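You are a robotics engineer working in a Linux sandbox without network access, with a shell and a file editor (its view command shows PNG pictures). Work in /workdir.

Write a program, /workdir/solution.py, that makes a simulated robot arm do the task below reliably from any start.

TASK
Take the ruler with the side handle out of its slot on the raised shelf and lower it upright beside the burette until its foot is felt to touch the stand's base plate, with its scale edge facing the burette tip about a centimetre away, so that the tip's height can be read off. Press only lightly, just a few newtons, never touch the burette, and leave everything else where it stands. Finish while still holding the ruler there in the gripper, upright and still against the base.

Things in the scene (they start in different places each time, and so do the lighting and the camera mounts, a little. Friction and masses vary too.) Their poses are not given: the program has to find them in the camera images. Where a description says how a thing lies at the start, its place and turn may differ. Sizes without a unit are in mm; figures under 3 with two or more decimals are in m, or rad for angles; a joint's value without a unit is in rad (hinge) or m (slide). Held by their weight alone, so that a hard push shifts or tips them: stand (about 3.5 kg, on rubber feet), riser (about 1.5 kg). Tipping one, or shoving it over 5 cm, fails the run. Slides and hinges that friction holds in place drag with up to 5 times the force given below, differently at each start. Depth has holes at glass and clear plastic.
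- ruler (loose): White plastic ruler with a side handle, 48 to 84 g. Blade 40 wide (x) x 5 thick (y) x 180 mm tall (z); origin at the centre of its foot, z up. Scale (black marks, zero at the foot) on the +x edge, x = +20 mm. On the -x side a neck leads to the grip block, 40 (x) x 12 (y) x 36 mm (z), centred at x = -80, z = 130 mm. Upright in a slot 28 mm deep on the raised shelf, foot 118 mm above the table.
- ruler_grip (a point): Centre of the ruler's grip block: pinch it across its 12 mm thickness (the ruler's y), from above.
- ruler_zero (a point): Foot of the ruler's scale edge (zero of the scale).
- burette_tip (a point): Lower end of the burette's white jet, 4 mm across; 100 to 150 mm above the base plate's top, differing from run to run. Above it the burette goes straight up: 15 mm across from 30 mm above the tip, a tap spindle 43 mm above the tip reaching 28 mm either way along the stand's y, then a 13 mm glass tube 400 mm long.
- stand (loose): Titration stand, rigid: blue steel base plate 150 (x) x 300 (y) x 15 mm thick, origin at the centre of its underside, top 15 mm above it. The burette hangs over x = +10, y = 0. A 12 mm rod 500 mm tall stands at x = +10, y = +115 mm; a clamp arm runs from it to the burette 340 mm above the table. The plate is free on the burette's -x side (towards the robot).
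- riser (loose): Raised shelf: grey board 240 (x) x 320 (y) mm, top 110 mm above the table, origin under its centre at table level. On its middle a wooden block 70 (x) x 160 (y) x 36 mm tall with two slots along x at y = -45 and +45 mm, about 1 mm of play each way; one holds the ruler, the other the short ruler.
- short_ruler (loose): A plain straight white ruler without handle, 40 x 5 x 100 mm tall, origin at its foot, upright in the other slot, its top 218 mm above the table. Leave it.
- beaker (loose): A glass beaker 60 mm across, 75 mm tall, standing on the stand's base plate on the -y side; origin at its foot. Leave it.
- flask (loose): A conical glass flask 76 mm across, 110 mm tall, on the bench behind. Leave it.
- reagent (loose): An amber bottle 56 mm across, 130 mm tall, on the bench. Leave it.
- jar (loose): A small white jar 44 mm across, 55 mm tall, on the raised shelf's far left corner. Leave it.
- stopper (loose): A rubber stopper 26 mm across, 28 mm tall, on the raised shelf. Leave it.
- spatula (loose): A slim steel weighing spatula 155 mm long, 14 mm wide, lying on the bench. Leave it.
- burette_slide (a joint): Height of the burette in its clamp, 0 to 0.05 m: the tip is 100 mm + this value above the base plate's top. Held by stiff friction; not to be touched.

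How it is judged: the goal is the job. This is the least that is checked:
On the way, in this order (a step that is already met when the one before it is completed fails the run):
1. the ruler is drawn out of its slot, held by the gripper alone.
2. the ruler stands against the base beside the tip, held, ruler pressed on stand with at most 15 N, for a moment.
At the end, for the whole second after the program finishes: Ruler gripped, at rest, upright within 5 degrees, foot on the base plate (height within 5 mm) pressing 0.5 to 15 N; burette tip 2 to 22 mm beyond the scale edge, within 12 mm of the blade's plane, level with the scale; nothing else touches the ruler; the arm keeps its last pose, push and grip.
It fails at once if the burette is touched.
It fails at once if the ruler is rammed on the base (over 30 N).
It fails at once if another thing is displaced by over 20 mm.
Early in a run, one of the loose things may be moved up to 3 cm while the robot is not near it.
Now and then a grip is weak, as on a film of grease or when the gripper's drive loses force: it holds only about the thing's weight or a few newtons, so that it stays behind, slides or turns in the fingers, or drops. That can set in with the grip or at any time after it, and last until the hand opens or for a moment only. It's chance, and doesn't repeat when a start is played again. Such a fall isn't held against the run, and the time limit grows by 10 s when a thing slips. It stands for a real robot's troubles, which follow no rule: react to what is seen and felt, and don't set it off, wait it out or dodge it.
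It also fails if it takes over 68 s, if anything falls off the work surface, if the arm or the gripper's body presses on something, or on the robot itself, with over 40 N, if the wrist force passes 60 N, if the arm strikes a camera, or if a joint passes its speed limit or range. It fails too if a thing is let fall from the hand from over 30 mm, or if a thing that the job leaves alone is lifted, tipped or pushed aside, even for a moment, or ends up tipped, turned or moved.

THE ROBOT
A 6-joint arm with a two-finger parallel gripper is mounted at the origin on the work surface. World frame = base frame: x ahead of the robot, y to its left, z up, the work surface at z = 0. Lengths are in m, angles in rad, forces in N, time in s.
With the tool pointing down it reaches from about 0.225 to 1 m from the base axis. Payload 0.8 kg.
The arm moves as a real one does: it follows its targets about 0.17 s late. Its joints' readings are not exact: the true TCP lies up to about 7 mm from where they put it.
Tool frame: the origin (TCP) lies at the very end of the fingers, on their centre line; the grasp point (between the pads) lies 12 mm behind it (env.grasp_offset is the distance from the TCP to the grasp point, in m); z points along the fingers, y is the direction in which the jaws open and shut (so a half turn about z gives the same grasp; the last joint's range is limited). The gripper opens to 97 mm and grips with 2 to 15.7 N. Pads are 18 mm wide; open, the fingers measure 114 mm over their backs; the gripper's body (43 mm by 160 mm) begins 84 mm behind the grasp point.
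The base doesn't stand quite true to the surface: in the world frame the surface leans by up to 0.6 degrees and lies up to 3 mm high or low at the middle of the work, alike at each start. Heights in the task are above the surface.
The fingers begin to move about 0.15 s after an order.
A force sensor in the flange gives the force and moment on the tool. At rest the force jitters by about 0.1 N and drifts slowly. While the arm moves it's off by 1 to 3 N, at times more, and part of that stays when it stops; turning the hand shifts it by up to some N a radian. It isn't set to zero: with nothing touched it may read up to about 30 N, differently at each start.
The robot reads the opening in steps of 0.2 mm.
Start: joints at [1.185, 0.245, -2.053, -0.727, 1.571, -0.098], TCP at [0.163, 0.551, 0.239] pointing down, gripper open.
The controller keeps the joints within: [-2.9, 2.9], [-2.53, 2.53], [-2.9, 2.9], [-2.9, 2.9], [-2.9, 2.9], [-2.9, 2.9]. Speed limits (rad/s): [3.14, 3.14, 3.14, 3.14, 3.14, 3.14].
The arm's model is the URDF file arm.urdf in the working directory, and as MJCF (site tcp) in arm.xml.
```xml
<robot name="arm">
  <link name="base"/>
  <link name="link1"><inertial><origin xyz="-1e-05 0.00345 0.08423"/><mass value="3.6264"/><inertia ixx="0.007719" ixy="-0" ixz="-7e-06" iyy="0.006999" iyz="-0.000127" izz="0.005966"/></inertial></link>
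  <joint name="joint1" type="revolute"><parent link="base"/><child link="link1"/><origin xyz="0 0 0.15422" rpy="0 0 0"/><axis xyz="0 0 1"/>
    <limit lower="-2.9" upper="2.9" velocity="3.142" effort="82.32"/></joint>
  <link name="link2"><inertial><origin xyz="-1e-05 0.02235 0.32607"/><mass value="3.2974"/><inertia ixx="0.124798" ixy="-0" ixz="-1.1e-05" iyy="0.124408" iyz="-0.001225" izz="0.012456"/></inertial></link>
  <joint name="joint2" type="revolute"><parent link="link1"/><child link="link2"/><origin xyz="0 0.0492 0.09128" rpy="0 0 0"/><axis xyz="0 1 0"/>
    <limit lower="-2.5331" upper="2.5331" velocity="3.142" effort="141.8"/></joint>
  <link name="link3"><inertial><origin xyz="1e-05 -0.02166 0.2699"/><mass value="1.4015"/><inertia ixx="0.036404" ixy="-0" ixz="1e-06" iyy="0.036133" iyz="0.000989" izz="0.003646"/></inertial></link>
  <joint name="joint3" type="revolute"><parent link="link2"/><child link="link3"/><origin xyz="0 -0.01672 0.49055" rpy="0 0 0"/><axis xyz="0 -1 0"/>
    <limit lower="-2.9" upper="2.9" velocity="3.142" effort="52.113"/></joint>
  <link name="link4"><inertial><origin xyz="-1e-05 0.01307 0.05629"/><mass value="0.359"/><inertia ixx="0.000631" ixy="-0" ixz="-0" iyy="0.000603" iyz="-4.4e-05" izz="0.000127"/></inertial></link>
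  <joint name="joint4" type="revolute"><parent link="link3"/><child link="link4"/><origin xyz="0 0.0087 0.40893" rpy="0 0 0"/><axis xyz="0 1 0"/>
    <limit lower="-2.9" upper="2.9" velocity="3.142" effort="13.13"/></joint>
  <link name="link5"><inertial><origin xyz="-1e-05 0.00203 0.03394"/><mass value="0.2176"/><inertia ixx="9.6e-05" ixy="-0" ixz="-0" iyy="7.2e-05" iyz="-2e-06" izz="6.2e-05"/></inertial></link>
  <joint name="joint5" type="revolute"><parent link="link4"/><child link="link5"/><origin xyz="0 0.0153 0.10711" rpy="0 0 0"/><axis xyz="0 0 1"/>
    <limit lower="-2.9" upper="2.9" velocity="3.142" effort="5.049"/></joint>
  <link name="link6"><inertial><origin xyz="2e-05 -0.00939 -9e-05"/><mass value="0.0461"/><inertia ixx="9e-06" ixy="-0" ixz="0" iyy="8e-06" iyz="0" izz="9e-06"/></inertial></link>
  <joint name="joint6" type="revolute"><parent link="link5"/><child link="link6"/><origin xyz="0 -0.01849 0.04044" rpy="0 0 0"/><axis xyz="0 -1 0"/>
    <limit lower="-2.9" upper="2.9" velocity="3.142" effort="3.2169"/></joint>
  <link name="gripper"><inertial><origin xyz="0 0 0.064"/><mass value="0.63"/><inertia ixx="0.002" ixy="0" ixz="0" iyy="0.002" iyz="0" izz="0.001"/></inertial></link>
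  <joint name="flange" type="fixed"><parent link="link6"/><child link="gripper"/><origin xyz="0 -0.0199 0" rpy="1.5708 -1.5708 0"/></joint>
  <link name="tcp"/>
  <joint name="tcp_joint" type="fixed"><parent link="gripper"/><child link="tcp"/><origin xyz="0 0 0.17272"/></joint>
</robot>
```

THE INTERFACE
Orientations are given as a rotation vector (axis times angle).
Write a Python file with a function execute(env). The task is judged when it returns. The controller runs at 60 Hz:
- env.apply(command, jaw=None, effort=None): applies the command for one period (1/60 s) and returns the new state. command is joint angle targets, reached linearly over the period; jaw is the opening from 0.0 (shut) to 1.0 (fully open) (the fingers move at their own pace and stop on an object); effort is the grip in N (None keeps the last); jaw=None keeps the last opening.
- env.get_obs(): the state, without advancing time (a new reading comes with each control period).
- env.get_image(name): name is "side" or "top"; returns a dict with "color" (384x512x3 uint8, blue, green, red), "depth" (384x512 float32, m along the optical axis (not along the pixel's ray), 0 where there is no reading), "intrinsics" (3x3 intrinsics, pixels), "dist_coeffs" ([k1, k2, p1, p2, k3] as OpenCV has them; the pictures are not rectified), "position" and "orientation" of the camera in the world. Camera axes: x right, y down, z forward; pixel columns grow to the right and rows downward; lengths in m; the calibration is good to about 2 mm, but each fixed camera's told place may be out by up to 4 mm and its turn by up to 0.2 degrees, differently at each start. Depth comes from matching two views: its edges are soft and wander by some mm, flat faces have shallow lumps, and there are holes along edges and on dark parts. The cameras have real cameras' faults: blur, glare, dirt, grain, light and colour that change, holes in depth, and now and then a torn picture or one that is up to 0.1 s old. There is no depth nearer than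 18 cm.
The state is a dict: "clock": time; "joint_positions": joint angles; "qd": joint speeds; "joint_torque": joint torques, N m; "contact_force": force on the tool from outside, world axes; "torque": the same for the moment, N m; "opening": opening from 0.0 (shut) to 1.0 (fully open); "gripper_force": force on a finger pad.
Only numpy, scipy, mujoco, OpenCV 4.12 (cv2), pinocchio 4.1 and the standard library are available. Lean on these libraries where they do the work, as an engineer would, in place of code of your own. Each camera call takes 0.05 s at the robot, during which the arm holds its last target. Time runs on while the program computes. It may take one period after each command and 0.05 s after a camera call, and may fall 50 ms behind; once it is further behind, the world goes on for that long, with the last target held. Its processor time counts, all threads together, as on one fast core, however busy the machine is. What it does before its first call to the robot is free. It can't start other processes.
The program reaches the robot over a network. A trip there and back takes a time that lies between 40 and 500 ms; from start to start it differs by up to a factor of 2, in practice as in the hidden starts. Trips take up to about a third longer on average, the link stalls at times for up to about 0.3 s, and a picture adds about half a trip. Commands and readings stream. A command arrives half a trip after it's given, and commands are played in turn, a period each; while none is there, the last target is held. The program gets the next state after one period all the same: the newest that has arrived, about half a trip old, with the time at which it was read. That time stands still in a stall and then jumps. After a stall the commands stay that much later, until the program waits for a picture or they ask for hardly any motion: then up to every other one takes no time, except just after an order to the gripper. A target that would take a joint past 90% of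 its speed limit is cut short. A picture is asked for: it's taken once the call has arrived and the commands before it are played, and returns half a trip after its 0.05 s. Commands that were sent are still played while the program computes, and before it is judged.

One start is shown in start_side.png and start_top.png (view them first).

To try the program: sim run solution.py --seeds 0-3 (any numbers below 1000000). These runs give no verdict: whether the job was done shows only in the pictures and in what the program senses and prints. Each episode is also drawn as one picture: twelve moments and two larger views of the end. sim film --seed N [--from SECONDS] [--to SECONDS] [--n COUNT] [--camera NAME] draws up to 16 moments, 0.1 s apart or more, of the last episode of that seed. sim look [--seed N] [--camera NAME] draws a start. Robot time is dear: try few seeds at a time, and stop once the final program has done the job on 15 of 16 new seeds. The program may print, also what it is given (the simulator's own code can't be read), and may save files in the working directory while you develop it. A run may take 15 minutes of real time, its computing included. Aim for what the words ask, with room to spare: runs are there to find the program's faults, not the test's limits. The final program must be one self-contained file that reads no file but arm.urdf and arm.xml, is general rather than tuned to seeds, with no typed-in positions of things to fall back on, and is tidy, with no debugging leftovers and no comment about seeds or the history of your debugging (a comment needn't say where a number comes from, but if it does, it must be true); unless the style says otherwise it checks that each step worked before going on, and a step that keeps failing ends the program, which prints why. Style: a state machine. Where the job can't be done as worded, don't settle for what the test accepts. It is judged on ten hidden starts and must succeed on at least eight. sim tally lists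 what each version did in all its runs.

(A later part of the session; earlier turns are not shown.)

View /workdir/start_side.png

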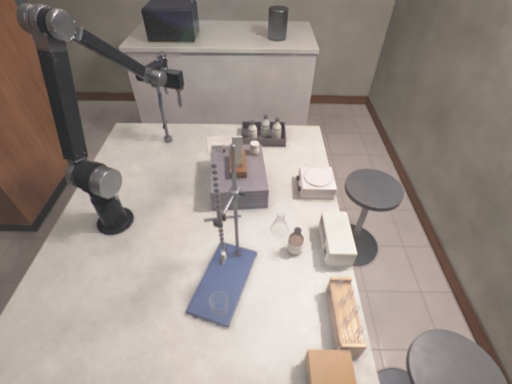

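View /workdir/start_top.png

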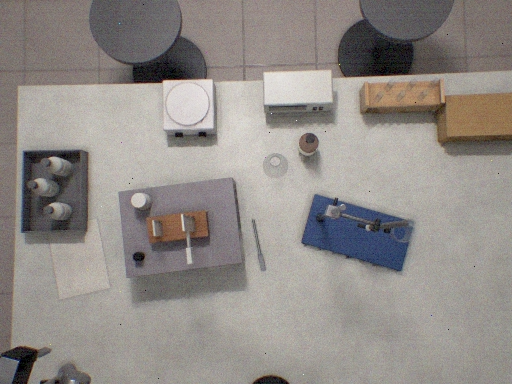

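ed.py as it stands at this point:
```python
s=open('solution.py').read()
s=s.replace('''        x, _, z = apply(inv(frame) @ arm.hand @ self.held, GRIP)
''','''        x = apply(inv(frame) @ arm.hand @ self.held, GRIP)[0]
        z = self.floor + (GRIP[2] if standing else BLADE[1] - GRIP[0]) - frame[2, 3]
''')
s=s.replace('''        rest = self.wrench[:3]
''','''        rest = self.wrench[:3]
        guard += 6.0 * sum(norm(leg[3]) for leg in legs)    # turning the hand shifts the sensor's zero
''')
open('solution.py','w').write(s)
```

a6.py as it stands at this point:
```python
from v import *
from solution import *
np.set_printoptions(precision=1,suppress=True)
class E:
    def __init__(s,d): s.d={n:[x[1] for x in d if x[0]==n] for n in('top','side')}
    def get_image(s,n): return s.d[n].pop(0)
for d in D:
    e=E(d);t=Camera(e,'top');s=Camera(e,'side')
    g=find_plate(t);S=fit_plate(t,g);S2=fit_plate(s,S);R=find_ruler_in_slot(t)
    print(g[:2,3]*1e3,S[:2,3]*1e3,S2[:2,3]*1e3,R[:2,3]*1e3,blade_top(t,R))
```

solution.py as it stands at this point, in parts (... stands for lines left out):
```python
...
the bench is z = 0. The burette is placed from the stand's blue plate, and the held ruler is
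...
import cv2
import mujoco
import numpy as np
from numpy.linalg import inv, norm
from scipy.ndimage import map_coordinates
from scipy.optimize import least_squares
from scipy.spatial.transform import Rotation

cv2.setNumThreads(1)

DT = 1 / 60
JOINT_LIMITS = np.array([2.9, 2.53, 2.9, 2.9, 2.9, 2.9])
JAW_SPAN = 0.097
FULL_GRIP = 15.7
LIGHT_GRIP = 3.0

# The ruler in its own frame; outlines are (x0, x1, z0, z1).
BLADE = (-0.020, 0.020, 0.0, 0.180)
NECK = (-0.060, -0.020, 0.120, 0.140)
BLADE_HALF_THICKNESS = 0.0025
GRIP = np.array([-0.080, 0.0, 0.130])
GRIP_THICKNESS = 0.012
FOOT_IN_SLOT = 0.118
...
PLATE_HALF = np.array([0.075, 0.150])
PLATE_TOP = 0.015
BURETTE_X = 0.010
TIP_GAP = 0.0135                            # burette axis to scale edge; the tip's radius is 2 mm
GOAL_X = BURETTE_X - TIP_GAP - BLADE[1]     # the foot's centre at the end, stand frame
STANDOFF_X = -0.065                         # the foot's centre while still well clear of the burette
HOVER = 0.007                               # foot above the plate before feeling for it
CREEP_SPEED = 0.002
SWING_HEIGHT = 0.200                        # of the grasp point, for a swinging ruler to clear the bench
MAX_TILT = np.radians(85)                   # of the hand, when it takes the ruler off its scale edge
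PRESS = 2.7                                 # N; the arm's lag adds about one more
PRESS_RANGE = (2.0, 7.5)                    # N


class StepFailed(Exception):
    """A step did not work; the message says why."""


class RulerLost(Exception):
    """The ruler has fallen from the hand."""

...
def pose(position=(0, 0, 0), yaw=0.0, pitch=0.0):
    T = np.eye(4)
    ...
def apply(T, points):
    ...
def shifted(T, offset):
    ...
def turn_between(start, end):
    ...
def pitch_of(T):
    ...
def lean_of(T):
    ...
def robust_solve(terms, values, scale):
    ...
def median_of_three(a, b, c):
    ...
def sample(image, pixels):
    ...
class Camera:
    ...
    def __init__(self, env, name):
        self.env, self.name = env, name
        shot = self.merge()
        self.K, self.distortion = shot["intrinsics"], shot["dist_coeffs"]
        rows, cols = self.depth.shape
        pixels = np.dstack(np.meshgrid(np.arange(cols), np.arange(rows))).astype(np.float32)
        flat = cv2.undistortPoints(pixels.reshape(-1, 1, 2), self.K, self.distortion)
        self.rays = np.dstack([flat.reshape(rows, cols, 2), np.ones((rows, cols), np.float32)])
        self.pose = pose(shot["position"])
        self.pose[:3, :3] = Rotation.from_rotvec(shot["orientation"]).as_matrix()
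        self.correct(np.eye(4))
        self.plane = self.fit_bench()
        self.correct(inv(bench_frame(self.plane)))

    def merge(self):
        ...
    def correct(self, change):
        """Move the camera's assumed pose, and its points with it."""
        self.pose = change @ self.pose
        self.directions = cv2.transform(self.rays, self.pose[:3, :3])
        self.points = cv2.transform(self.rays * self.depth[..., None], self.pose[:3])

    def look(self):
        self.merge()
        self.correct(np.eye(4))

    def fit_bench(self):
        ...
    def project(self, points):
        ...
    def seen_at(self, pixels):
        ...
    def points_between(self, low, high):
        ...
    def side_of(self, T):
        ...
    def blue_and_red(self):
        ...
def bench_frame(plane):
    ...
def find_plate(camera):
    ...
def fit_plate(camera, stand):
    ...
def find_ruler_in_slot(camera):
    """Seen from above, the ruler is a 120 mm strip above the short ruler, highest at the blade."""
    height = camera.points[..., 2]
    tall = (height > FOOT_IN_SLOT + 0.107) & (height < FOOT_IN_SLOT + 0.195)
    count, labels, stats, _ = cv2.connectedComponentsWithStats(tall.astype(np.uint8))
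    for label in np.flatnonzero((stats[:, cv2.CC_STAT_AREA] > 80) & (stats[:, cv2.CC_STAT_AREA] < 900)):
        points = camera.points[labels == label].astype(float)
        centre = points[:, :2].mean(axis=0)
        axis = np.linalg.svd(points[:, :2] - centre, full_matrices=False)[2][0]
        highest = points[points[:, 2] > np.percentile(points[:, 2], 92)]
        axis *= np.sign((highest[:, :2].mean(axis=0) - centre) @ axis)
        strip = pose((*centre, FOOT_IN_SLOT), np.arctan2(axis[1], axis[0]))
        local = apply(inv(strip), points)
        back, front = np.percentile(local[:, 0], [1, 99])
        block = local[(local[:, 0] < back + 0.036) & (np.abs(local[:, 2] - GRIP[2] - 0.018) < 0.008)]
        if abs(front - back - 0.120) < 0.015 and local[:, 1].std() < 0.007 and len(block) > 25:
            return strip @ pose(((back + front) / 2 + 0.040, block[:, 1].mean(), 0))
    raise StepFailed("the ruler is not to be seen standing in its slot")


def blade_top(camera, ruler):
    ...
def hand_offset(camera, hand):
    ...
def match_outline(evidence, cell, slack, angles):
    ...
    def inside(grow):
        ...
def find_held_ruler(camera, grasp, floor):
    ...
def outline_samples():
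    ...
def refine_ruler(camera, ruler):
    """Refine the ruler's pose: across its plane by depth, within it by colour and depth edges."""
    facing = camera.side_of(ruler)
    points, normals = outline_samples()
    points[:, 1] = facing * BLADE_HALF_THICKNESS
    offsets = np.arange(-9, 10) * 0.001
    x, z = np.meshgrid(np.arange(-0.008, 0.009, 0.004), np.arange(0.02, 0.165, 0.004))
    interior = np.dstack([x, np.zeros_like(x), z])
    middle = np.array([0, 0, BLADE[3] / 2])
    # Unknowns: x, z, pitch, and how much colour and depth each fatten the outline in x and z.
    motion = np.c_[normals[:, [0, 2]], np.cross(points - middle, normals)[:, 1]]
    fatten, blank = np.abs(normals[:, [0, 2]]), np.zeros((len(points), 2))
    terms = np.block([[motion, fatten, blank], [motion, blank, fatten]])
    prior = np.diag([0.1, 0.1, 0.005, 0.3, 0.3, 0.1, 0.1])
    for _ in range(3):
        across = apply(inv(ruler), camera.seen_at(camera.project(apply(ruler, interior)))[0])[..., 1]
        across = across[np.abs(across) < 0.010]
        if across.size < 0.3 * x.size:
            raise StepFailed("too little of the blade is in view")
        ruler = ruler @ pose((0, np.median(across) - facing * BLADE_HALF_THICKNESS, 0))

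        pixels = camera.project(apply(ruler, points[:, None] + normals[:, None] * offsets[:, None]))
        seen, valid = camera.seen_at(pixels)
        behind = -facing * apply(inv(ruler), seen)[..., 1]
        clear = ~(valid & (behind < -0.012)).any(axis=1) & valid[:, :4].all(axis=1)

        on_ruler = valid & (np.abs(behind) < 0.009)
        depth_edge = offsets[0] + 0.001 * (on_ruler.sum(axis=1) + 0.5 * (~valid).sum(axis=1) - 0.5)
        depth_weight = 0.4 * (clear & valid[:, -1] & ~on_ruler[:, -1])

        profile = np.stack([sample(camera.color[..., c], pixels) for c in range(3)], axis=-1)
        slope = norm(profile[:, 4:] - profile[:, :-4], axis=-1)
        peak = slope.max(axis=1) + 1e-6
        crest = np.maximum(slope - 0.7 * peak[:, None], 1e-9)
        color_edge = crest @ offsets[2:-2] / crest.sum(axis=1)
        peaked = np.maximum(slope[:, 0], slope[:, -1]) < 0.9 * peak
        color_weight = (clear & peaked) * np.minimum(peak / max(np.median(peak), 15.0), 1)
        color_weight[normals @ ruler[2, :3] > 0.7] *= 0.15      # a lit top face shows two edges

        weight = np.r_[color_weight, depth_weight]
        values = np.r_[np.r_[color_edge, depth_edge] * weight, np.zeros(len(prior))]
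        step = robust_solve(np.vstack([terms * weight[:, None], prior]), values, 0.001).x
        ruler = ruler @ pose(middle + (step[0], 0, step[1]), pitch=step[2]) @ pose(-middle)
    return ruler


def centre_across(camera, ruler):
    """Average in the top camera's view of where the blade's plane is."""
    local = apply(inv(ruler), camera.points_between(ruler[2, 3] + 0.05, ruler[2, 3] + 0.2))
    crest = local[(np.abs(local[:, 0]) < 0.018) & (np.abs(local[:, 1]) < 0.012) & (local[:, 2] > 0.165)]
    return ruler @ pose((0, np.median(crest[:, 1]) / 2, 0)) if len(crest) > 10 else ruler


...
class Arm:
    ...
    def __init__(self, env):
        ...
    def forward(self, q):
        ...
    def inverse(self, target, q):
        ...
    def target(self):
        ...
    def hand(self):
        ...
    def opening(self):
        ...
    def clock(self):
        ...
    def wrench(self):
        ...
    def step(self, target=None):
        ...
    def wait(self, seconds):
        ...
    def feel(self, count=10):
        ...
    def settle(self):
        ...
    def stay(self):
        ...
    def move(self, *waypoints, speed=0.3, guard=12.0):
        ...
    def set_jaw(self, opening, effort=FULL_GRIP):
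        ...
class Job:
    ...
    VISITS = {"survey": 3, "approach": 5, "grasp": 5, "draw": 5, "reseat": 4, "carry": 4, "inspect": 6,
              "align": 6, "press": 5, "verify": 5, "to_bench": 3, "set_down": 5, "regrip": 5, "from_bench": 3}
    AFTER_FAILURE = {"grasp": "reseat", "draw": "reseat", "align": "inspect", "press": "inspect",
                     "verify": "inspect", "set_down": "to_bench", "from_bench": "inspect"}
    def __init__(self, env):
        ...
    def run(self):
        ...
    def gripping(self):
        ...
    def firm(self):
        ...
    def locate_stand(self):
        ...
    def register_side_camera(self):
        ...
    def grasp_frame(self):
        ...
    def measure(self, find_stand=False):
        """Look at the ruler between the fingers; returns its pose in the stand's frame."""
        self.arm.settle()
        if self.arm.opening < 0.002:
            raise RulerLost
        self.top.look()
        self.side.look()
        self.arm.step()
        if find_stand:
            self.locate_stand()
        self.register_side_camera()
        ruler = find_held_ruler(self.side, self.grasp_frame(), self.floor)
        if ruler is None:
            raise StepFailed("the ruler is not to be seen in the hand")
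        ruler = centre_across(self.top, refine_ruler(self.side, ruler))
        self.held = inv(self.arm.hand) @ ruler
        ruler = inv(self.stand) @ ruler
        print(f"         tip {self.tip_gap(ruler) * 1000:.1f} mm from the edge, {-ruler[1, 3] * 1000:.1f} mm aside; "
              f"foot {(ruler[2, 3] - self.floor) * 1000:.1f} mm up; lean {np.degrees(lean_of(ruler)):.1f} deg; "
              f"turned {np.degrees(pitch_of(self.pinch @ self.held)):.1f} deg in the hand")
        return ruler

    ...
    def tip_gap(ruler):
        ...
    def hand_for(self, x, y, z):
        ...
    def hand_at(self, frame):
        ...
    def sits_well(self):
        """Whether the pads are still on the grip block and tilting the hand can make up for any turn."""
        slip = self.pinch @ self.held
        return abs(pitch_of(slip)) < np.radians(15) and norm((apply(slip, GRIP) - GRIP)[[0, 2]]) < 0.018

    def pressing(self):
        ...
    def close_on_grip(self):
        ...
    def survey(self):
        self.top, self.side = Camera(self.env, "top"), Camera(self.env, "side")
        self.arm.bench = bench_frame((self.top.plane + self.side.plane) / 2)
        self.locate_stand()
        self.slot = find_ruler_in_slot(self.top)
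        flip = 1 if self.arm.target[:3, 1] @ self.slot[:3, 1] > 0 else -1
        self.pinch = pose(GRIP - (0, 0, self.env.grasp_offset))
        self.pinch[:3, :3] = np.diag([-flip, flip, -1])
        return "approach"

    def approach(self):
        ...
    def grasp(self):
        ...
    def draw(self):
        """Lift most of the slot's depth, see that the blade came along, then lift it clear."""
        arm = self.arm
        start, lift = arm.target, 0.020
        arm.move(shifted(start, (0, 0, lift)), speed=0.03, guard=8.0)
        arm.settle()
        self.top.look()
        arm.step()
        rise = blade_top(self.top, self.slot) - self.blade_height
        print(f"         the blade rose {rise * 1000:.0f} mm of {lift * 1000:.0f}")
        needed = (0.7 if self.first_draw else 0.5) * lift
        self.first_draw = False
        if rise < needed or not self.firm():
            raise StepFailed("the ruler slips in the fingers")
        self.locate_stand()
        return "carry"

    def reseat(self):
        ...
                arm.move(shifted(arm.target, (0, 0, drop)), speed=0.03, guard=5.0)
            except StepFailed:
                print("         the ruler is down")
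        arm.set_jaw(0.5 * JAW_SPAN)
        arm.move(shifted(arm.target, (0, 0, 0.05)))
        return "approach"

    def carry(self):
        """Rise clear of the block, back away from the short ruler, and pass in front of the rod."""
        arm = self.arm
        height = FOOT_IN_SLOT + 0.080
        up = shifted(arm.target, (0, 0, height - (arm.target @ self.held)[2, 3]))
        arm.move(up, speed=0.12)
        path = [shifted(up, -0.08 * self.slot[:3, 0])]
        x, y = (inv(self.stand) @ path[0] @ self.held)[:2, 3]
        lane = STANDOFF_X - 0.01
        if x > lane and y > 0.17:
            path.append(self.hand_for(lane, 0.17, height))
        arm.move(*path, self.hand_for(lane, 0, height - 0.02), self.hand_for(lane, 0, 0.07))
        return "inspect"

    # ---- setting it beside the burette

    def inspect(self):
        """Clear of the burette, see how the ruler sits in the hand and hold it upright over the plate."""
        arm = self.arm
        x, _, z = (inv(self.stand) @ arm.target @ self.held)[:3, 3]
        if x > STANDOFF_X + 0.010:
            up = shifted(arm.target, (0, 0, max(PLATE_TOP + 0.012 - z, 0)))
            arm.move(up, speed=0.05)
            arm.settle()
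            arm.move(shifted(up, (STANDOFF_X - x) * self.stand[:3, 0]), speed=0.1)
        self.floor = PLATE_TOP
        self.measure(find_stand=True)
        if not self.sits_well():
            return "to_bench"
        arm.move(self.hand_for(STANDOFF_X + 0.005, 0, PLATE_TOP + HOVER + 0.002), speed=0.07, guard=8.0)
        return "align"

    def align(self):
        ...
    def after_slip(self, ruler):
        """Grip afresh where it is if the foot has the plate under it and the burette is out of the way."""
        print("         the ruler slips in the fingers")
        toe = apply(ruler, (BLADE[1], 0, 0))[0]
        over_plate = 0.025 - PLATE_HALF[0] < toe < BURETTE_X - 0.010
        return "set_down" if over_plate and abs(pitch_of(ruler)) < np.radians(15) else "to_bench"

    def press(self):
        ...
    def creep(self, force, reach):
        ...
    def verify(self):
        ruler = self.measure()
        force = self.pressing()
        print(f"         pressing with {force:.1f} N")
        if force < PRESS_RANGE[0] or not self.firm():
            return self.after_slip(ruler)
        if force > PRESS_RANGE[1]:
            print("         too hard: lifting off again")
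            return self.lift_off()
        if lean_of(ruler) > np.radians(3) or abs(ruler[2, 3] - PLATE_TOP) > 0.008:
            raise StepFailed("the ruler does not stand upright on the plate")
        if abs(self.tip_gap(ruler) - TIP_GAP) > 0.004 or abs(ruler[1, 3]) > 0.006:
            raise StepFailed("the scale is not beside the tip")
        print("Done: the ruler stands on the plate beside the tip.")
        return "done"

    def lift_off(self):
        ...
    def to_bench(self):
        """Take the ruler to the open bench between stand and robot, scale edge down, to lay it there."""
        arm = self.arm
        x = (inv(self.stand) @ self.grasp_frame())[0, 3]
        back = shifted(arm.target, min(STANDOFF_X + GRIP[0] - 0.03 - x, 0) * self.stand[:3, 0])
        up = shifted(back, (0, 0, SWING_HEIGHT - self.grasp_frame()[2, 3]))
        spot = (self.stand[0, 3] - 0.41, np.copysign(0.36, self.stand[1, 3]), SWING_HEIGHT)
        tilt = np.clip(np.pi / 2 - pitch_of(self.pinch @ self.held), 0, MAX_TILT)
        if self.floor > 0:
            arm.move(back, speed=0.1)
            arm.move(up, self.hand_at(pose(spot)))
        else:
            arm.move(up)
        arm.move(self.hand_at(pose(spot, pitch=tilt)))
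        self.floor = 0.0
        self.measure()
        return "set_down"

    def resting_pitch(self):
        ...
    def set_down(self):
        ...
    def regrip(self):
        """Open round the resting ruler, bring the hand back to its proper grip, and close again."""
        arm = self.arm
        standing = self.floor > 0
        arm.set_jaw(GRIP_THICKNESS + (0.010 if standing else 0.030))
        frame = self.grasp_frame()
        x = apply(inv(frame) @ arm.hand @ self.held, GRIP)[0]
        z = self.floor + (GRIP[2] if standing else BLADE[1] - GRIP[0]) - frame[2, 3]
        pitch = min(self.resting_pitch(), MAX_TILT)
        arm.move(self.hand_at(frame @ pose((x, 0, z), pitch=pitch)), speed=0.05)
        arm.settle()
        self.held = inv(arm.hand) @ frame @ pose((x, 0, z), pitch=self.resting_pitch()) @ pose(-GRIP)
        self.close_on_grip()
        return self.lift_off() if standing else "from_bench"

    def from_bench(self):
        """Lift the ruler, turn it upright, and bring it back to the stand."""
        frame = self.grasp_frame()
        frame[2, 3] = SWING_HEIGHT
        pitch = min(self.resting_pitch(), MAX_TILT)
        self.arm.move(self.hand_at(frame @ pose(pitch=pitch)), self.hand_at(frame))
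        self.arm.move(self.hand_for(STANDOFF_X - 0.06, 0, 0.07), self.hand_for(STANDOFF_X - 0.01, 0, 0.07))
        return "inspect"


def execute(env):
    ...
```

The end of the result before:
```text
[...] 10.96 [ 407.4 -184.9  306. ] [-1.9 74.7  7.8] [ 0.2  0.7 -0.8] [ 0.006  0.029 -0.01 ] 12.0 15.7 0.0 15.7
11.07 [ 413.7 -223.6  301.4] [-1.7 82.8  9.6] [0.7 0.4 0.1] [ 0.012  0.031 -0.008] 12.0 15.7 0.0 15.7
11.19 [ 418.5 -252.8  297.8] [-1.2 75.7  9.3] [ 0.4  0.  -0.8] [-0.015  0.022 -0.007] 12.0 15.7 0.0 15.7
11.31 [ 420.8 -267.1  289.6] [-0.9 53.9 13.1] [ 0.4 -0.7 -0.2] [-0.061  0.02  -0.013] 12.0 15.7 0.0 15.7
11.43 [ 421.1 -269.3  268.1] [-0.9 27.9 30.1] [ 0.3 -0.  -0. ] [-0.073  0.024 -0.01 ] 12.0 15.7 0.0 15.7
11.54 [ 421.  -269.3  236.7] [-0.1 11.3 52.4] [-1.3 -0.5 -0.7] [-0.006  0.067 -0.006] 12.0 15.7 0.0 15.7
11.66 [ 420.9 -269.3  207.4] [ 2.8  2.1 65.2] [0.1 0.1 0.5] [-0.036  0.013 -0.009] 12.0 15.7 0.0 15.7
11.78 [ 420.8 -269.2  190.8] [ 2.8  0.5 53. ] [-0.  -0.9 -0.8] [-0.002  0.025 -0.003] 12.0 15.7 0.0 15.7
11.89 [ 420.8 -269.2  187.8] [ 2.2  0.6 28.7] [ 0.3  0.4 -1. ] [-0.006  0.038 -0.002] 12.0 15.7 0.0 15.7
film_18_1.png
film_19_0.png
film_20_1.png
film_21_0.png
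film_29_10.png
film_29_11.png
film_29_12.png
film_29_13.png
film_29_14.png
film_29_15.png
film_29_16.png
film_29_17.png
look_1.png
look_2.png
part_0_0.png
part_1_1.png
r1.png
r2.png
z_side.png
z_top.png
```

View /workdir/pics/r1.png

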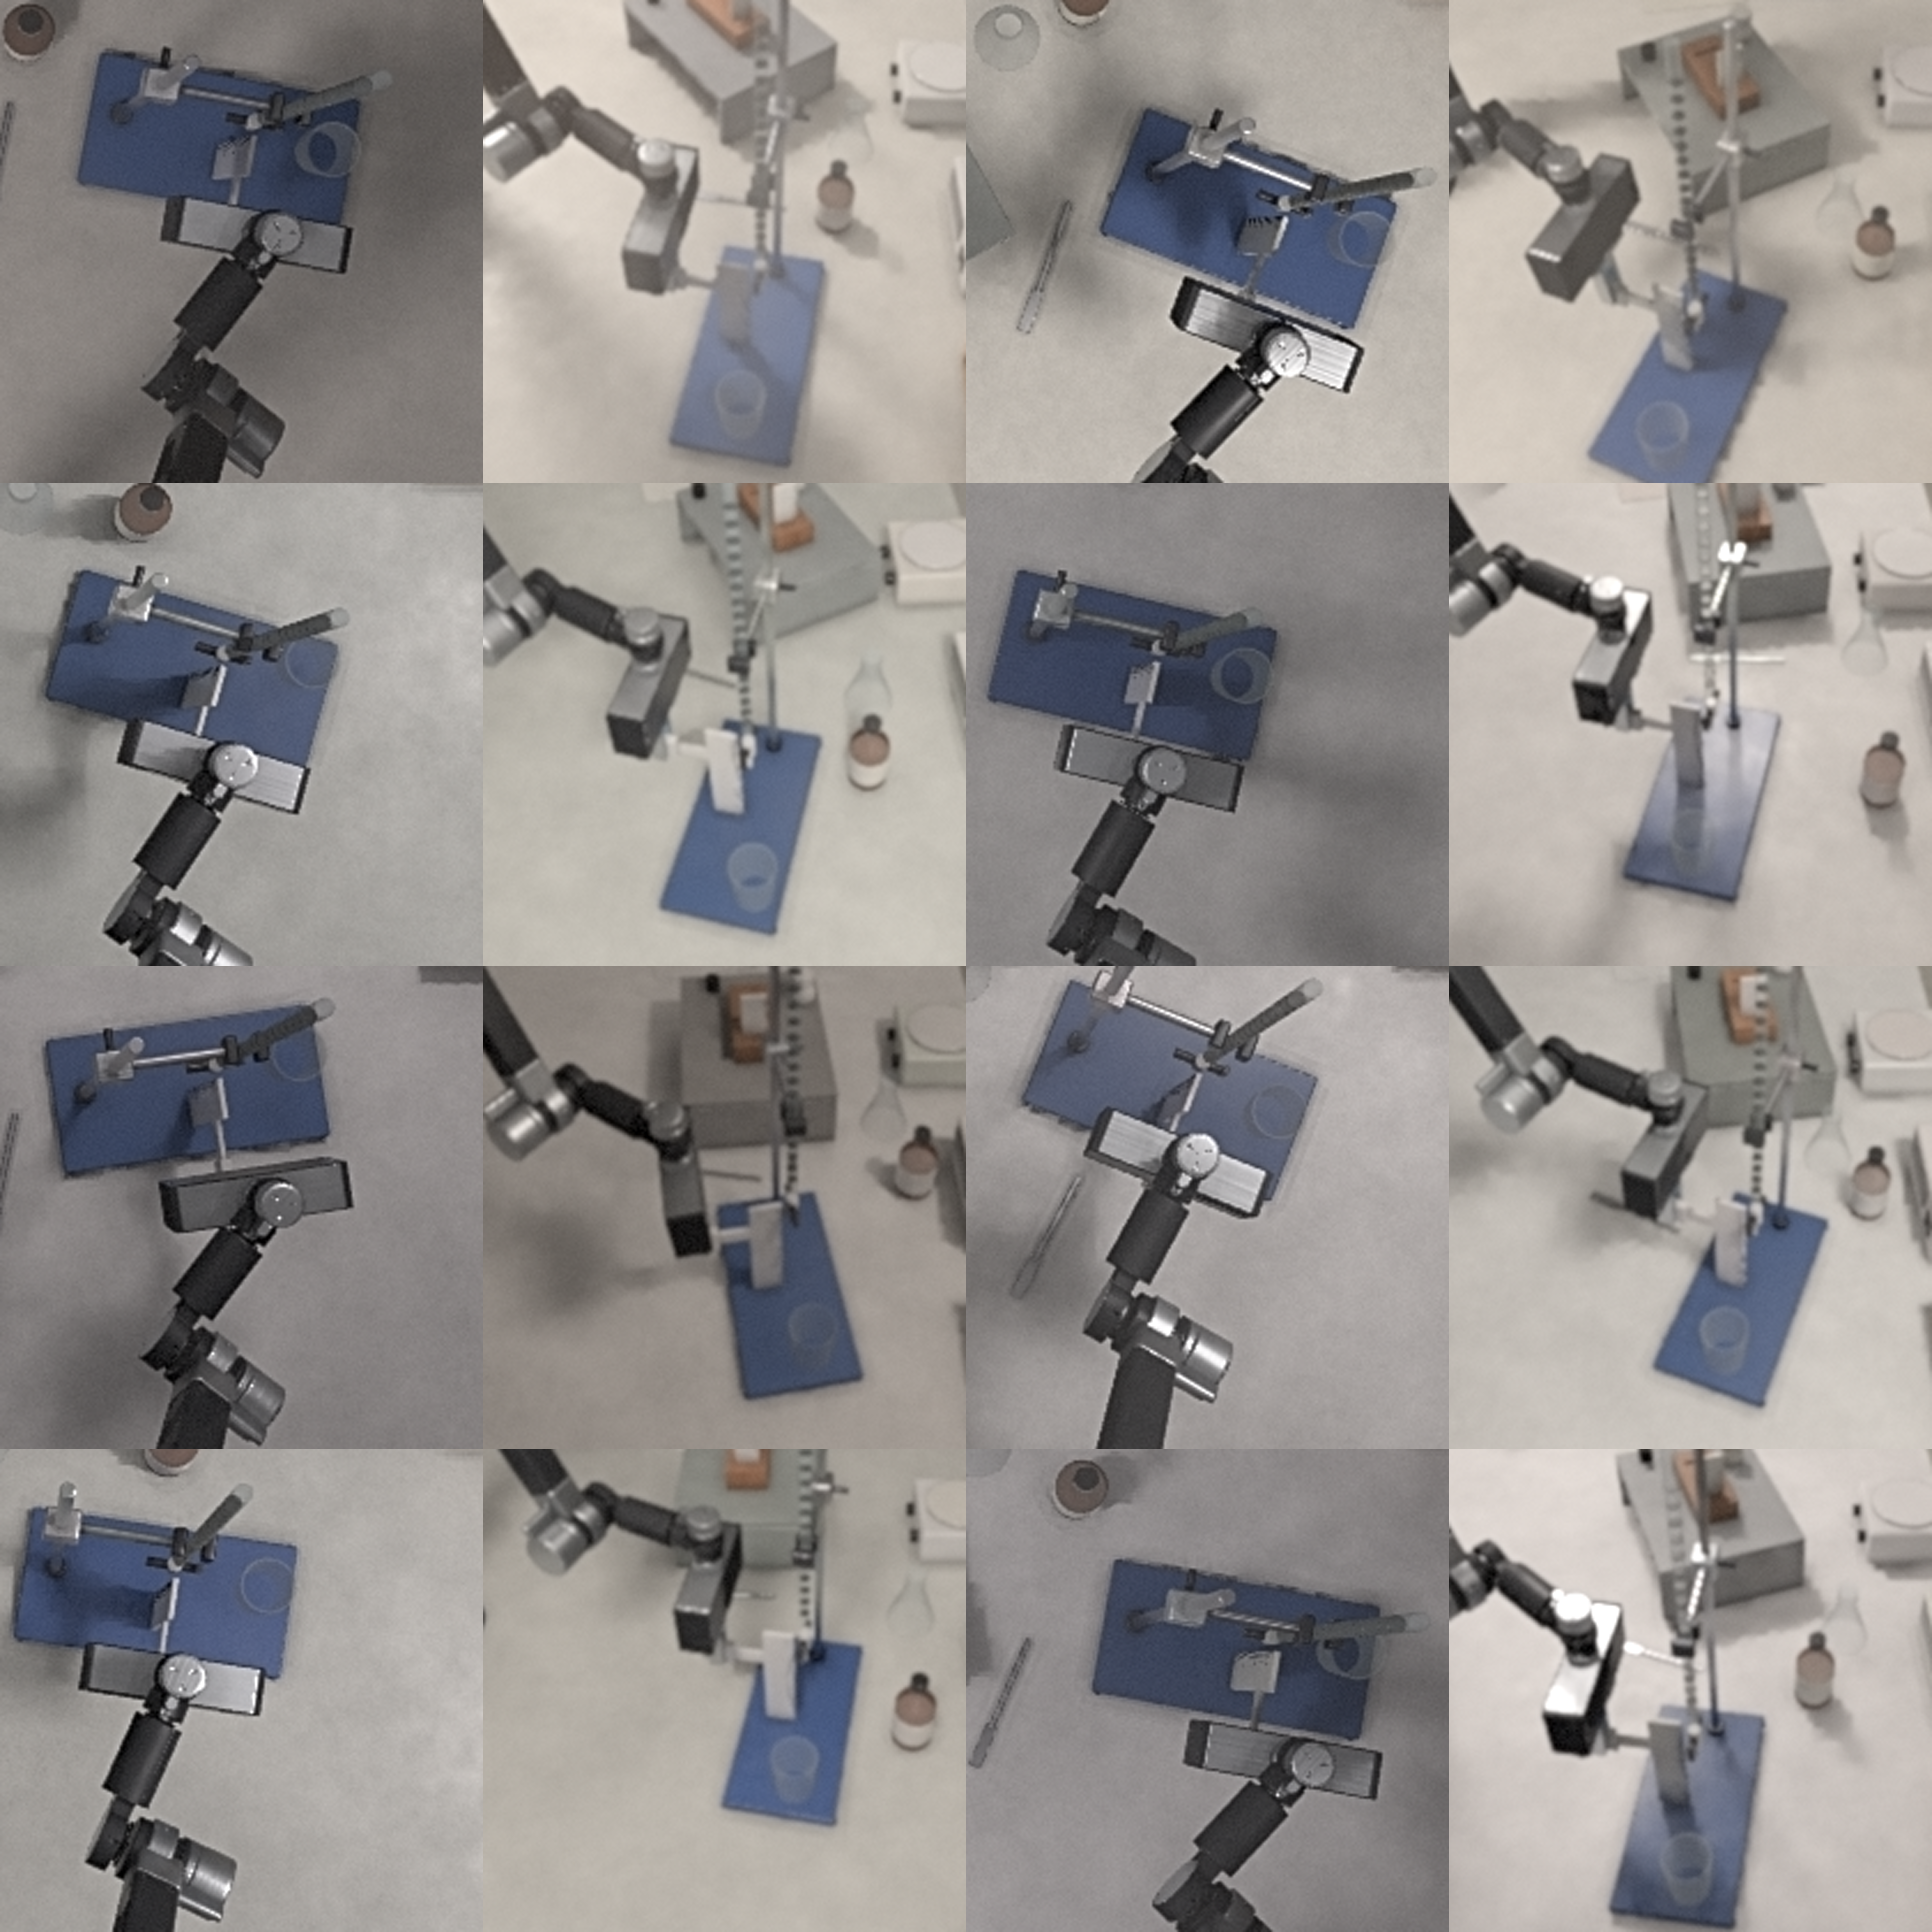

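```bash
cd /workdir; cat > ed.py <<'E'
s=open('solution.py').read()
def R(a,b):
    global s
    assert s.count(a)==1,a
    s=s.replace(a,b)
R("        self.directions = cv2.transform(self.rays, self.pose[:3, :3])\n","")
R("        self.correct(np.eye(4))\n        self.plane","        self.unproject()\n        self.plane")
R('''        self.pose = change @ self.pose
        self.points''','''        self.pose = change @ self.pose
        self.unproject()

    def unproject(self):
        self.points''')
R("        self.merge()\n        self.correct(np.eye(4))","        self.merge()\n        self.unproject()")
a=s.index("    count, labels, stats, _ = cv2.connectedComponentsWithStats(tall"); b=s.index("        centre = points[:, :2].mean(axis=0)")
s=s[:a]+'''    blobs = []
    for joined in (tall, tall | (camera.depth == 0)):       # the second bridges holes in the depth
        count, labels = cv2.connectedComponents(joined.astype(np.uint8))
        labels, points = labels[tall], camera.points[tall].astype(float)
        sizes = np.bincount(labels, minlength=count)
        blobs += [points[labels == label] for label in np.flatnonzero((sizes > 80) & (sizes < 900))]
    for points in blobs:
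'''+s[b:]
R("arm.move(shifted(start, (0, 0, lift)), speed=0.03, guard=8.0)","arm.move(shifted(start, (0, 0, lift)), speed=0.012, guard=8.0)")
R('''        self.locate_stand()
        return "carry"''','''        self.locate_stand()
        arm.move(shifted(start, (0, 0, CARRY_HEIGHT - FOOT_IN_SLOT)), speed=0.12)
        arm.wait(0.15)
        if arm.opening < EMPTY:
            raise StepFailed("the ruler stayed behind")
        return "carry"''')
a=s.index("    def carry(self):"); b=s.index('        return "inspect"',a)
s=s[:a]+'''    def carry(self):
        """Back away from the short ruler, pass in front of the rod, and come down short of the burette."""
        arm = self.arm
        path = [arm.target]
        if norm((arm.target @ self.held - self.slot)[:2, 3]) < 0.05:
            path = [shifted(arm.target, -0.08 * self.slot[:3, 0])]
        x, y = (inv(self.stand) @ path[0] @ self.held)[:2, 3]
        if x > LANE_X and y > 0.17:
            path.append(self.hand_for(LANE_X, 0.17, CARRY_HEIGHT))
        arm.move(*path, self.hand_for(LANE_X, 0, CARRY_HEIGHT - 0.02), self.hand_for(LANE_X, 0, LOOK_HEIGHT))
'''+s[b:]
a=s.index("TIP_GAP ="); b=s.index("class StepFailed")
s=s[:a]+'''# Where the centre of the ruler's foot goes, in the stand's frame.
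TIP_GAP = 0.0135                            # burette axis to scale edge; the tip's radius is 2 mm
GOAL_X = BURETTE_X - TIP_GAP - BLADE[1]
STANDOFF_X = -0.040                         # over the plate, short of the burette
LANE_X = -0.075                             # far enough out for a ruler that has swung down
CARRY_HEIGHT = FOOT_IN_SLOT + 0.080
LOOK_HEIGHT = 0.070
HOVER = 0.007                               # above the plate, before feeling for it

CREEP_SPEED = 0.002
PRESS = 2.7                                 # N; the arm's lag adds about one more
PRESS_RANGE = (2.0, 7.5)                    # N
SWING_HEIGHT = 0.200                        # of the grasp point, for a swinging ruler to clear the bench
MAX_TILT = np.radians(85)                   # of the hand, when it takes the ruler off its scale edge


'''+s[b:]
R("LIGHT_GRIP = 3.0\n","LIGHT_GRIP = 3.0\nEMPTY = 0.002       # an opening below this holds nothing\n")
R("self.arm.opening < 0.002","self.arm.opening < EMPTY")
R("if x > STANDOFF_X + 0.010:","if x > STANDOFF_X - 0.010:")
R("(STANDOFF_X - x) * self.stand[:3, 0]), speed=0.1)","(STANDOFF_X - 0.015 - x) * self.stand[:3, 0]), speed=0.1)")
R("self.hand_for(STANDOFF_X + 0.005, 0,","self.hand_for(STANDOFF_X, 0,")
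R("over_plate = 0.025 - PLATE_HALF[0] < toe","over_plate = 2 * BLADE[1] - PLATE_HALF[0] < toe")
R("min(STANDOFF_X + GRIP[0] - 0.03 - x, 0)","min(LANE_X + GRIP[0] - 0.02 - x, 0)")
R("self.hand_for(STANDOFF_X - 0.06, 0, 0.07), self.hand_for(STANDOFF_X - 0.01, 0, 0.07))","self.hand_for(LANE_X - 0.05, 0, LOOK_HEIGHT), self.hand_for(LANE_X, 0, LOOK_HEIGHT))")
R("return abs(pitch_of(slip)) < np.radians(15) and norm","return -8 < np.degrees(pitch_of(slip)) < 15 and norm")
R('''        pitch = min(self.resting_pitch(), MAX_TILT)
        self.arm.move(self.hand_at(frame @ pose(pitch=pitch)), self.hand_at(frame))''','''        self.arm.move(self.hand_at(frame @ pose(pitch=MAX_TILT)), self.hand_at(frame))''')
R('''        print(f"         tip {self.tip_gap(ruler) * 1000:.1f} mm from the edge, {-ruler[1, 3] * 1000:.1f} mm aside; "
              f"foot {(ruler[2, 3] - self.floor) * 1000:.1f} mm up; lean {np.degrees(lean_of(ruler)):.1f} deg; "
              f"turned {np.degrees(pitch_of(self.pinch @ self.held)):.1f} deg in the hand")
        return ruler
''','''        return ruler
''')
R('''        ruler = inv(self.stand) @ ruler
        return ruler''','''        return inv(self.stand) @ ruler''')
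R('''        print(f"         pressing with {force:.1f} N")
''','')
R('''        print(f"         the blade rose {rise * 1000:.0f} mm of {lift * 1000:.0f}")
''','')
R('''raise StepFailed("the ruler slips in the fingers")''','''raise StepFailed(f"the ruler slips: its blade rose {rise * 1000:.0f} mm of {lift * 1000:.0f}")''')
R('''print("         too hard: lifting off again")''','''print(f"         {force:.1f} N is too hard: lifting off again")''')
R('''        print("Done: the ruler stands on the plate beside the tip.")''','''        print(f"Done: pressing with {force:.1f} N, leaning {np.degrees(lean_of(ruler)):.1f} deg, the tip's axis "
              f"{self.tip_gap(ruler) * 1000:.1f} mm from the scale and {abs(ruler[1, 3]) * 1000:.1f} mm aside; "
              f"the ruler is turned {np.degrees(pitch_of(self.pinch @ self.held)):.1f} deg in the fingers.")''')
R('''        if not self.sits_well():
''','''        if not self.sits_well():
            print("         the ruler has swung or slid in the fingers")
''')
open('solution.py','w').write(s)
E
python3 ed.py; python3 a6.py; sed -n '/^class Job/,$p' solution.py; awk 'length>120' solution.py
```

```text
[ 537.7 -336.7] [ 537.4 -335.9] [ 533.4 -337.6] [549.6 339. ] 0.18130955171585084
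[ 486.6 -213.5] [ 486.3 -213.7] [ 490.4 -222.8] [551.1 158.3] 0.1753998703956604
[ 526.7 -362.6] [ 527.4 -361.6] [ 527.3 -359.2] [497.3 319.4] 0.1782540090084076
[ 525.7 -233.5] [ 525.9 -232.7] [ 526.6 -231.1] [560.6 287.9] 0.17900860381126407
[ 524.7 -245.6] [ 527.1 -246.8] [ 528.5 -244.3] [527.6 172.6] 0.17302155566215516
[ 589.3 -169.5] [ 589.2 -169.2] [ 590.5 -172.1] [572.7 135.4] 0.17625770044326783
[ 580.2 -301.6] [ 580.3 -301.9] [ 582.4 -294.2] [509.  161.9] 0.17674976658821107
[ 545.3 -222.3] [ 546.5 -222.1] [ 544.6 -217.9] [550.3 238.6] 0.17781895470619205
class Job:
    """The state machine: each state does its step, checks it, and names the next state."""

    VISITS = {"survey": 3, "approach": 5, "grasp": 5, "draw": 5, "reseat": 4, "carry": 4, "inspect": 6,
              "align": 6, "press": 5, "verify": 5, "to_bench": 3, "set_down": 5, "regrip": 5, "from_bench": 3}
    AFTER_FAILURE = {"grasp": "reseat", "draw": "reseat", "align": "inspect", "press": "inspect",
                     "verify": "inspect", "set_down": "to_bench", "from_bench": "inspect"}

    def __init__(self, env):
        self.env = env
        self.arm = Arm(env)
        self.top = self.side = None
        self.side_registered = False
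        self.stand = None           # the stand's pose
        self.slot = None            # the ruler's pose in its slot
        self.blade_height = None    # the blade's top as seen there
        self.pinch = None           # the hand in the ruler's frame for the intended grip
        self.held = None            # the ruler in the hand's frame, as last seen
        self.floor = PLATE_TOP      # height of the surface under the ruler
        self.unloaded = None        # the vertical force read with the ruler hanging free
        self.first_draw = True

    def run(self):
        visits = dict.fromkeys(self.VISITS, 0)
        state, trouble = "survey", "it does not settle"
        while state != "done":
            visits[state] += 1
            if visits[state] > self.VISITS[state]:
                print(f"Giving up at '{state}': {trouble}")
                return
            print(f"{self.arm.clock:5.1f} s  {state}")
            try:
                state = getattr(self, state)()
            except StepFailed as failure:
                trouble = failure
                print(f"         failed: {failure}")
                state = self.AFTER_FAILURE.get(state, state)
            except RulerLost:
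                print("Giving up: the ruler has fallen from the hand.")
                return

    # ---- what the states share

    def gripping(self):
        return abs(self.arm.opening - GRIP_THICKNESS) < 0.003

    def firm(self):
        return self.gripping() and self.arm.state["gripper_force"] > 0.7 * FULL_GRIP

    def locate_stand(self):
        """Update the stand's pose from above, unless the arm hides a stand that is already known."""
        try:
            rough = find_plate(self.top)
            if rough is None:
                raise StepFailed("the stand's plate is not to be seen")
            self.stand = fit_plate(self.top, rough)
        except StepFailed:
            if self.stand is None:
                raise

    def register_side_camera(self):
        """Shift the side camera so that it sees the plate where the top camera does."""
        try:
            self.side.correct(self.stand @ inv(fit_plate(self.side, self.stand)))
            self.side_registered = True
        except StepFailed:
            if not self.side_registered:
                raise

    def grasp_frame(self):
        """At the grasp point: y across the jaws as the ruler's y is, z up."""
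        hand = self.arm.hand
        across = (hand @ inv(self.pinch))[:3, 1]
        ahead = np.cross(across, [0, 0, 1])
        ahead /= norm(ahead)
        frame = hand @ pose((0, 0, -self.env.grasp_offset))
        frame[:3, :3] = np.c_[ahead, across, np.cross(ahead, across)]
        return frame

    def measure(self, find_stand=False):
        """Look at the ruler between the fingers; returns its pose in the stand's frame."""
        self.arm.settle()
        if self.arm.opening < EMPTY:
            raise RulerLost
        self.top.look()
        self.side.look()
        self.arm.step()
        if find_stand:
            self.locate_stand()
        self.register_side_camera()
        ruler = find_held_ruler(self.side, self.grasp_frame(), self.floor)
        if ruler is None:
            raise StepFailed("the ruler is not to be seen in the hand")
        ruler = centre_across(self.top, refine_ruler(self.side, ruler))
        self.held = inv(self.arm.hand) @ ruler
        return inv(self.stand) @ ruler

    @staticmethod
    def tip_gap(ruler):
        """From the scale edge to the burette's axis, at the middle of the tip's range of heights."""
        return apply(inv(ruler), (BURETTE_X, 0, PLATE_TOP + 0.125))[0] - BLADE[1]

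    def hand_for(self, x, y, z):
        """The hand's pose that holds the ruler upright with its foot there in the stand's frame."""
        return self.stand @ pose((x, y, z)) @ inv(self.held)

    def hand_at(self, frame):
        """The hand's pose with its grasp point at a frame, the way it pinches an upright ruler."""
        return frame @ pose(-GRIP) @ self.pinch

    def sits_well(self):
        """Whether the pads are still on the grip block and tilting the hand can make up for any turn."""
        slip = self.pinch @ self.held
        return -8 < np.degrees(pitch_of(slip)) < 15 and norm((apply(slip, GRIP) - GRIP)[[0, 2]]) < 0.018

    def pressing(self):
        return self.arm.feel()[2] - self.unloaded

    def close_on_grip(self):
        """Close lightly, then hard, each time sliding sideways if the ruler is being bent over."""
        arm = self.arm
        ahead, across = self.grasp_frame()[:3, :2].T
        rest = arm.feel()
        arm.set_jaw(0.0, LIGHT_GRIP)
        for effort, allowed in ((LIGHT_GRIP, 0.16), (FULL_GRIP, 0.30)):
            if effort != arm.effort:
                arm.effort = effort
                arm.wait(0.3)
            for _ in range(3):
                moment = (arm.feel(6) - rest)[3:] @ ahead
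                if abs(moment) < allowed:
                    break
                off_centre = np.clip((arm.opening - GRIP_THICKNESS) / 2, 0, 0.004) + 0.002
                arm.move(shifted(arm.target, across * np.sign(moment) * off_centre))
                arm.wait(0.7)
        if not self.gripping():
            raise StepFailed(f"the fingers stopped at {arm.opening * 1000:.0f} mm, not on the grip block")
        if not self.firm():
            raise StepFailed("the grip is weak")

    # ---- taking the ruler

    def survey(self):
        self.top, self.side = Camera(self.env, "top"), Camera(self.env, "side")
        self.arm.bench = bench_frame((self.top.plane + self.side.plane) / 2)
        self.locate_stand()
        self.slot = find_ruler_in_slot(self.top)
        flip = 1 if self.arm.target[:3, 1] @ self.slot[:3, 1] > 0 else -1
        self.pinch = pose(GRIP - (0, 0, self.env.grasp_offset))
        self.pinch[:3, :3] = np.diag([-flip, flip, -1])
        return "approach"

    def approach(self):
        """Stop just behind the handle, where the ruler and the hand are both in view, and look again."""
        arm = self.arm
        arm.jaw = 0.5
        arm.move(self.slot @ pose((-0.07, 0, 0.06)) @ self.pinch)
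        arm.settle()
        self.top.look()
        self.slot = find_ruler_in_slot(self.top)
        self.blade_height = blade_top(self.top, self.slot)
        arm.bench = arm.bench @ pose(-hand_offset(self.top, arm.hand))
        return "grasp"

    def grasp(self):
        arm = self.arm
        grip = self.slot @ self.pinch
        arm.move(shifted(grip, (0, 0, 0.05)), grip, speed=0.1, guard=8.0)
        arm.settle()
        self.close_on_grip()
        self.held = inv(self.pinch)
        return "draw"

    def draw(self):
        """Lift most of the slot's depth, see that the blade came along, then lift it clear."""
        arm = self.arm
        start, lift = arm.target, 0.020
        arm.move(shifted(start, (0, 0, lift)), speed=0.012, guard=8.0)
        arm.settle()
        self.top.look()
        arm.step()
        rise = blade_top(self.top, self.slot) - self.blade_height
        needed = (0.7 if self.first_draw else 0.5) * lift
        self.first_draw = False
        if rise < needed or not self.firm():
            raise StepFailed(f"the ruler slips: its blade rose {rise * 1000:.0f} mm of {lift * 1000:.0f}")
        self.locate_stand()
        arm.move(shifted(start, (0, 0, CARRY_HEIGHT - FOOT_IN_SLOT)), speed=0.12)
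        arm.wait(0.15)
        if arm.opening < EMPTY:
            raise StepFailed("the ruler stayed behind")
        return "carry"

    def reseat(self):
        """Let the ruler back down into its slot and take the hand off it."""
        arm = self.arm
        drop = (self.slot @ self.pinch)[2, 3] + 0.003 - arm.target[2, 3]
        if self.gripping() and drop < 0:
            try:
                arm.move(shifted(arm.target, (0, 0, drop)), speed=0.03, guard=5.0)
            except StepFailed:
                print("         the ruler is down")
        arm.set_jaw(0.5 * JAW_SPAN)
        arm.move(shifted(arm.target, (0, 0, 0.05)))
        return "approach"

    def carry(self):
        """Back away from the short ruler, pass in front of the rod, and come down short of the burette."""
        arm = self.arm
        path = [arm.target]
        if norm((arm.target @ self.held - self.slot)[:2, 3]) < 0.05:
            path = [shifted(arm.target, -0.08 * self.slot[:3, 0])]
        x, y = (inv(self.stand) @ path[0] @ self.held)[:2, 3]
        if x > LANE_X and y > 0.17:
            path.append(self.hand_for(LANE_X, 0.17, CARRY_HEIGHT))
        arm.move(*path, self.hand_for(LANE_X, 0, CARRY_HEIGHT - 0.02), self.hand_for(LANE_X, 0, LOOK_HEIGHT))
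        return "inspect"

    # ---- setting it beside the burette

    def inspect(self):
        """Clear of the burette, see how the ruler sits in the hand and hold it upright over the plate."""
        arm = self.arm
        x, _, z = (inv(self.stand) @ arm.target @ self.held)[:3, 3]
        if x > STANDOFF_X - 0.010:
            up = shifted(arm.target, (0, 0, max(PLATE_TOP + 0.012 - z, 0)))
            arm.move(up, speed=0.05)
            arm.settle()
            arm.move(shifted(up, (STANDOFF_X - 0.015 - x) * self.stand[:3, 0]), speed=0.1)
        self.floor = PLATE_TOP
        self.measure(find_stand=True)
        if not self.sits_well():
            print("         the ruler has swung or slid in the fingers")
            return "to_bench"
        arm.move(self.hand_for(STANDOFF_X, 0, PLATE_TOP + HOVER + 0.002), speed=0.07, guard=8.0)
        return "align"

    def align(self):
        """Step towards the burette, measuring again after each step."""
        for _ in range(4):
            ruler = self.measure()
            if lean_of(ruler) > np.radians(2.5) or not self.firm():
                return self.after_slip(ruler)
            _, y, z = ruler[:3, 3]
            if abs(self.tip_gap(ruler) - TIP_GAP) < 0.002 and abs(y) < 0.004 and z > PLATE_TOP + 0.002:
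                return "press"
            self.arm.move(self.hand_for(GOAL_X, 0, PLATE_TOP + HOVER), speed=0.05, guard=6.0)
        raise StepFailed("the ruler does not stay where it is put")

    def after_slip(self, ruler):
        """Grip afresh where it is if the foot has the plate under it and the burette is out of the way."""
        print("         the ruler slips in the fingers")
        toe = apply(ruler, (BLADE[1], 0, 0))[0]
        over_plate = 2 * BLADE[1] - PLATE_HALF[0] < toe < BURETTE_X - 0.010
        return "set_down" if over_plate and abs(pitch_of(ruler)) < np.radians(15) else "to_bench"

    def press(self):
        """Creep down until the plate is felt, and stop there."""
        arm = self.arm
        self.unloaded = arm.feel(15)[2]
        reach = (arm.target @ self.held)[2, 3] - PLATE_TOP + 0.007
        forces = self.creep(PRESS, reach)
        if forces is None:
            return self.after_slip(self.measure())
        if len(forces) > 60:
            self.unloaded = np.median(forces[-60:-35])      # the sensor drifts on the way down
        for _ in range(3):
            force = self.pressing()
            if force > PRESS_RANGE[0] + 0.4:
                return "verify"
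            if self.creep(PRESS, 0.003) is None:
                break
        return self.after_slip(self.measure())

    def creep(self, force, reach):
        """Go down slowly until pressing with that force; returns the readings, or None if it never comes."""
        arm = self.arm
        start, depth, forces = arm.target, 0.0, []
        while len(forces) < 3 or np.mean(forces[-3:]) - self.unloaded < force:
            if depth > reach or not self.firm():
                return None
            if arm.step(shifted(start, (0, 0, -depth))):
                forces.append(arm.wrench[2])
                depth += CREEP_SPEED * DT
        arm.stay()
        return forces

    def verify(self):
        ruler = self.measure()
        force = self.pressing()
        if force < PRESS_RANGE[0] or not self.firm():
            return self.after_slip(ruler)
        if force > PRESS_RANGE[1]:
            print(f"         {force:.1f} N is too hard: lifting off again")
            return self.lift_off()
        if lean_of(ruler) > np.radians(3) or abs(ruler[2, 3] - PLATE_TOP) > 0.008:
            raise StepFailed("the ruler does not stand upright on the plate")
        if abs(self.tip_gap(ruler) - TIP_GAP) > 0.004 or abs(ruler[1, 3]) > 0.006:
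            raise StepFailed("the scale is not beside the tip")
        print(f"Done: pressing with {force:.1f} N, leaning {np.degrees(lean_of(ruler)):.1f} deg, the tip's axis "
              f"{self.tip_gap(ruler) * 1000:.1f} mm from the scale and {abs(ruler[1, 3]) * 1000:.1f} mm aside; "
              f"the ruler is turned {np.degrees(pitch_of(self.pinch @ self.held)):.1f} deg in the fingers.")
        return "done"

    def lift_off(self):
        self.arm.move(shifted(self.arm.target, (0, 0, HOVER + 0.002)), speed=0.03)
        return "align"

    # ---- gripping afresh after a slip

    def to_bench(self):
        """Take the ruler to the open bench between stand and robot, scale edge down, to lay it there."""
        arm = self.arm
        x = (inv(self.stand) @ self.grasp_frame())[0, 3]
        back = shifted(arm.target, min(LANE_X + GRIP[0] - 0.02 - x, 0) * self.stand[:3, 0])
        up = shifted(back, (0, 0, SWING_HEIGHT - self.grasp_frame()[2, 3]))
        spot = (self.stand[0, 3] - 0.41, np.copysign(0.36, self.stand[1, 3]), SWING_HEIGHT)
        tilt = np.clip(np.pi / 2 - pitch_of(self.pinch @ self.held), 0, MAX_TILT)
        if self.floor > 0:
            arm.move(back, speed=0.1)
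            arm.move(up, self.hand_at(pose(spot)))
        else:
            arm.move(up)
        arm.move(self.hand_at(pose(spot, pitch=tilt)))
        self.floor = 0.0
        self.measure()
        return "set_down"

    def resting_pitch(self):
        """The ruler is set down on its foot on the plate, and on its scale edge on the bench."""
        return 0.0 if self.floor > 0 else np.pi / 2

    def set_down(self):
        """Put the blade's lowest corner down and lead the handle round it until the ruler rests flat."""
        arm = self.arm
        ruler, start = arm.hand @ self.held, arm.target
        angle, axis = self.resting_pitch() - pitch_of(ruler), ruler[:3, 1]
        corners = apply(ruler, [(x, 0, z) for x in BLADE[:2] for z in BLADE[2:]])
        corner = corners[np.argmin(corners[:, 2])]
        down = np.array([0, 0, self.floor - 0.002 - corner[2]])
        spoke = self.grasp_frame()[:3, 3] - corner
        if down[2] < -0.010:
            arm.move(shifted(start, down + (0, 0, 0.010)), speed=0.1)
            arm.settle()
        rest = arm.feel()[2]
        path = list(np.linspace(arm.target[:3, 3] - start[:3, 3], down, 60))
        for u in np.linspace(0, 1, int((0.7 + 2.0 * abs(angle)) / DT)):
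            turned = Rotation.from_rotvec(axis * angle * u * u * (3 - 2 * u)).apply(spoke)
            path.append(down + turned - spoke - (0, 0, 0.003 * u))
        for offset in path:
            arm.step(shifted(start, offset))
            if arm.wrench[2] - rest > 4.0:
                arm.effort = LIGHT_GRIP     # let the pads turn and slide instead of pressing harder
            if arm.wrench[2] - rest > 8.0:
                break
        ruler = self.measure()
        if abs(pitch_of(ruler) - self.resting_pitch()) < np.radians(3):
            return "regrip"
        print("         the ruler does not rest flat yet")
        return self.after_slip(ruler) if self.floor > 0 else "to_bench"

    def regrip(self):
        """Open round the resting ruler, bring the hand back to its proper grip, and close again."""
        arm = self.arm
        standing = self.floor > 0
        arm.set_jaw(GRIP_THICKNESS + (0.010 if standing else 0.030))
        frame = self.grasp_frame()
        x = apply(inv(frame) @ arm.hand @ self.held, GRIP)[0]
        z = self.floor + (GRIP[2] if standing else BLADE[1] - GRIP[0]) - frame[2, 3]
        pitch = min(self.resting_pitch(), MAX_TILT)
        arm.move(self.hand_at(frame @ pose((x, 0, z), pitch=pitch)), speed=0.05)
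        arm.settle()
        self.held = inv(arm.hand) @ frame @ pose((x, 0, z), pitch=self.resting_pitch()) @ pose(-GRIP)
        self.close_on_grip()
        return self.lift_off() if standing else "from_bench"

    def from_bench(self):
        """Lift the ruler, turn it upright, and bring it back to the stand."""
        frame = self.grasp_frame()
        frame[2, 3] = SWING_HEIGHT
        self.arm.move(self.hand_at(frame @ pose(pitch=MAX_TILT)), self.hand_at(frame))
        self.arm.move(self.hand_for(LANE_X - 0.05, 0, LOOK_HEIGHT), self.hand_for(LANE_X, 0, LOOK_HEIGHT))
        return "inspect"


def execute(env):
    Job(env).run()
```

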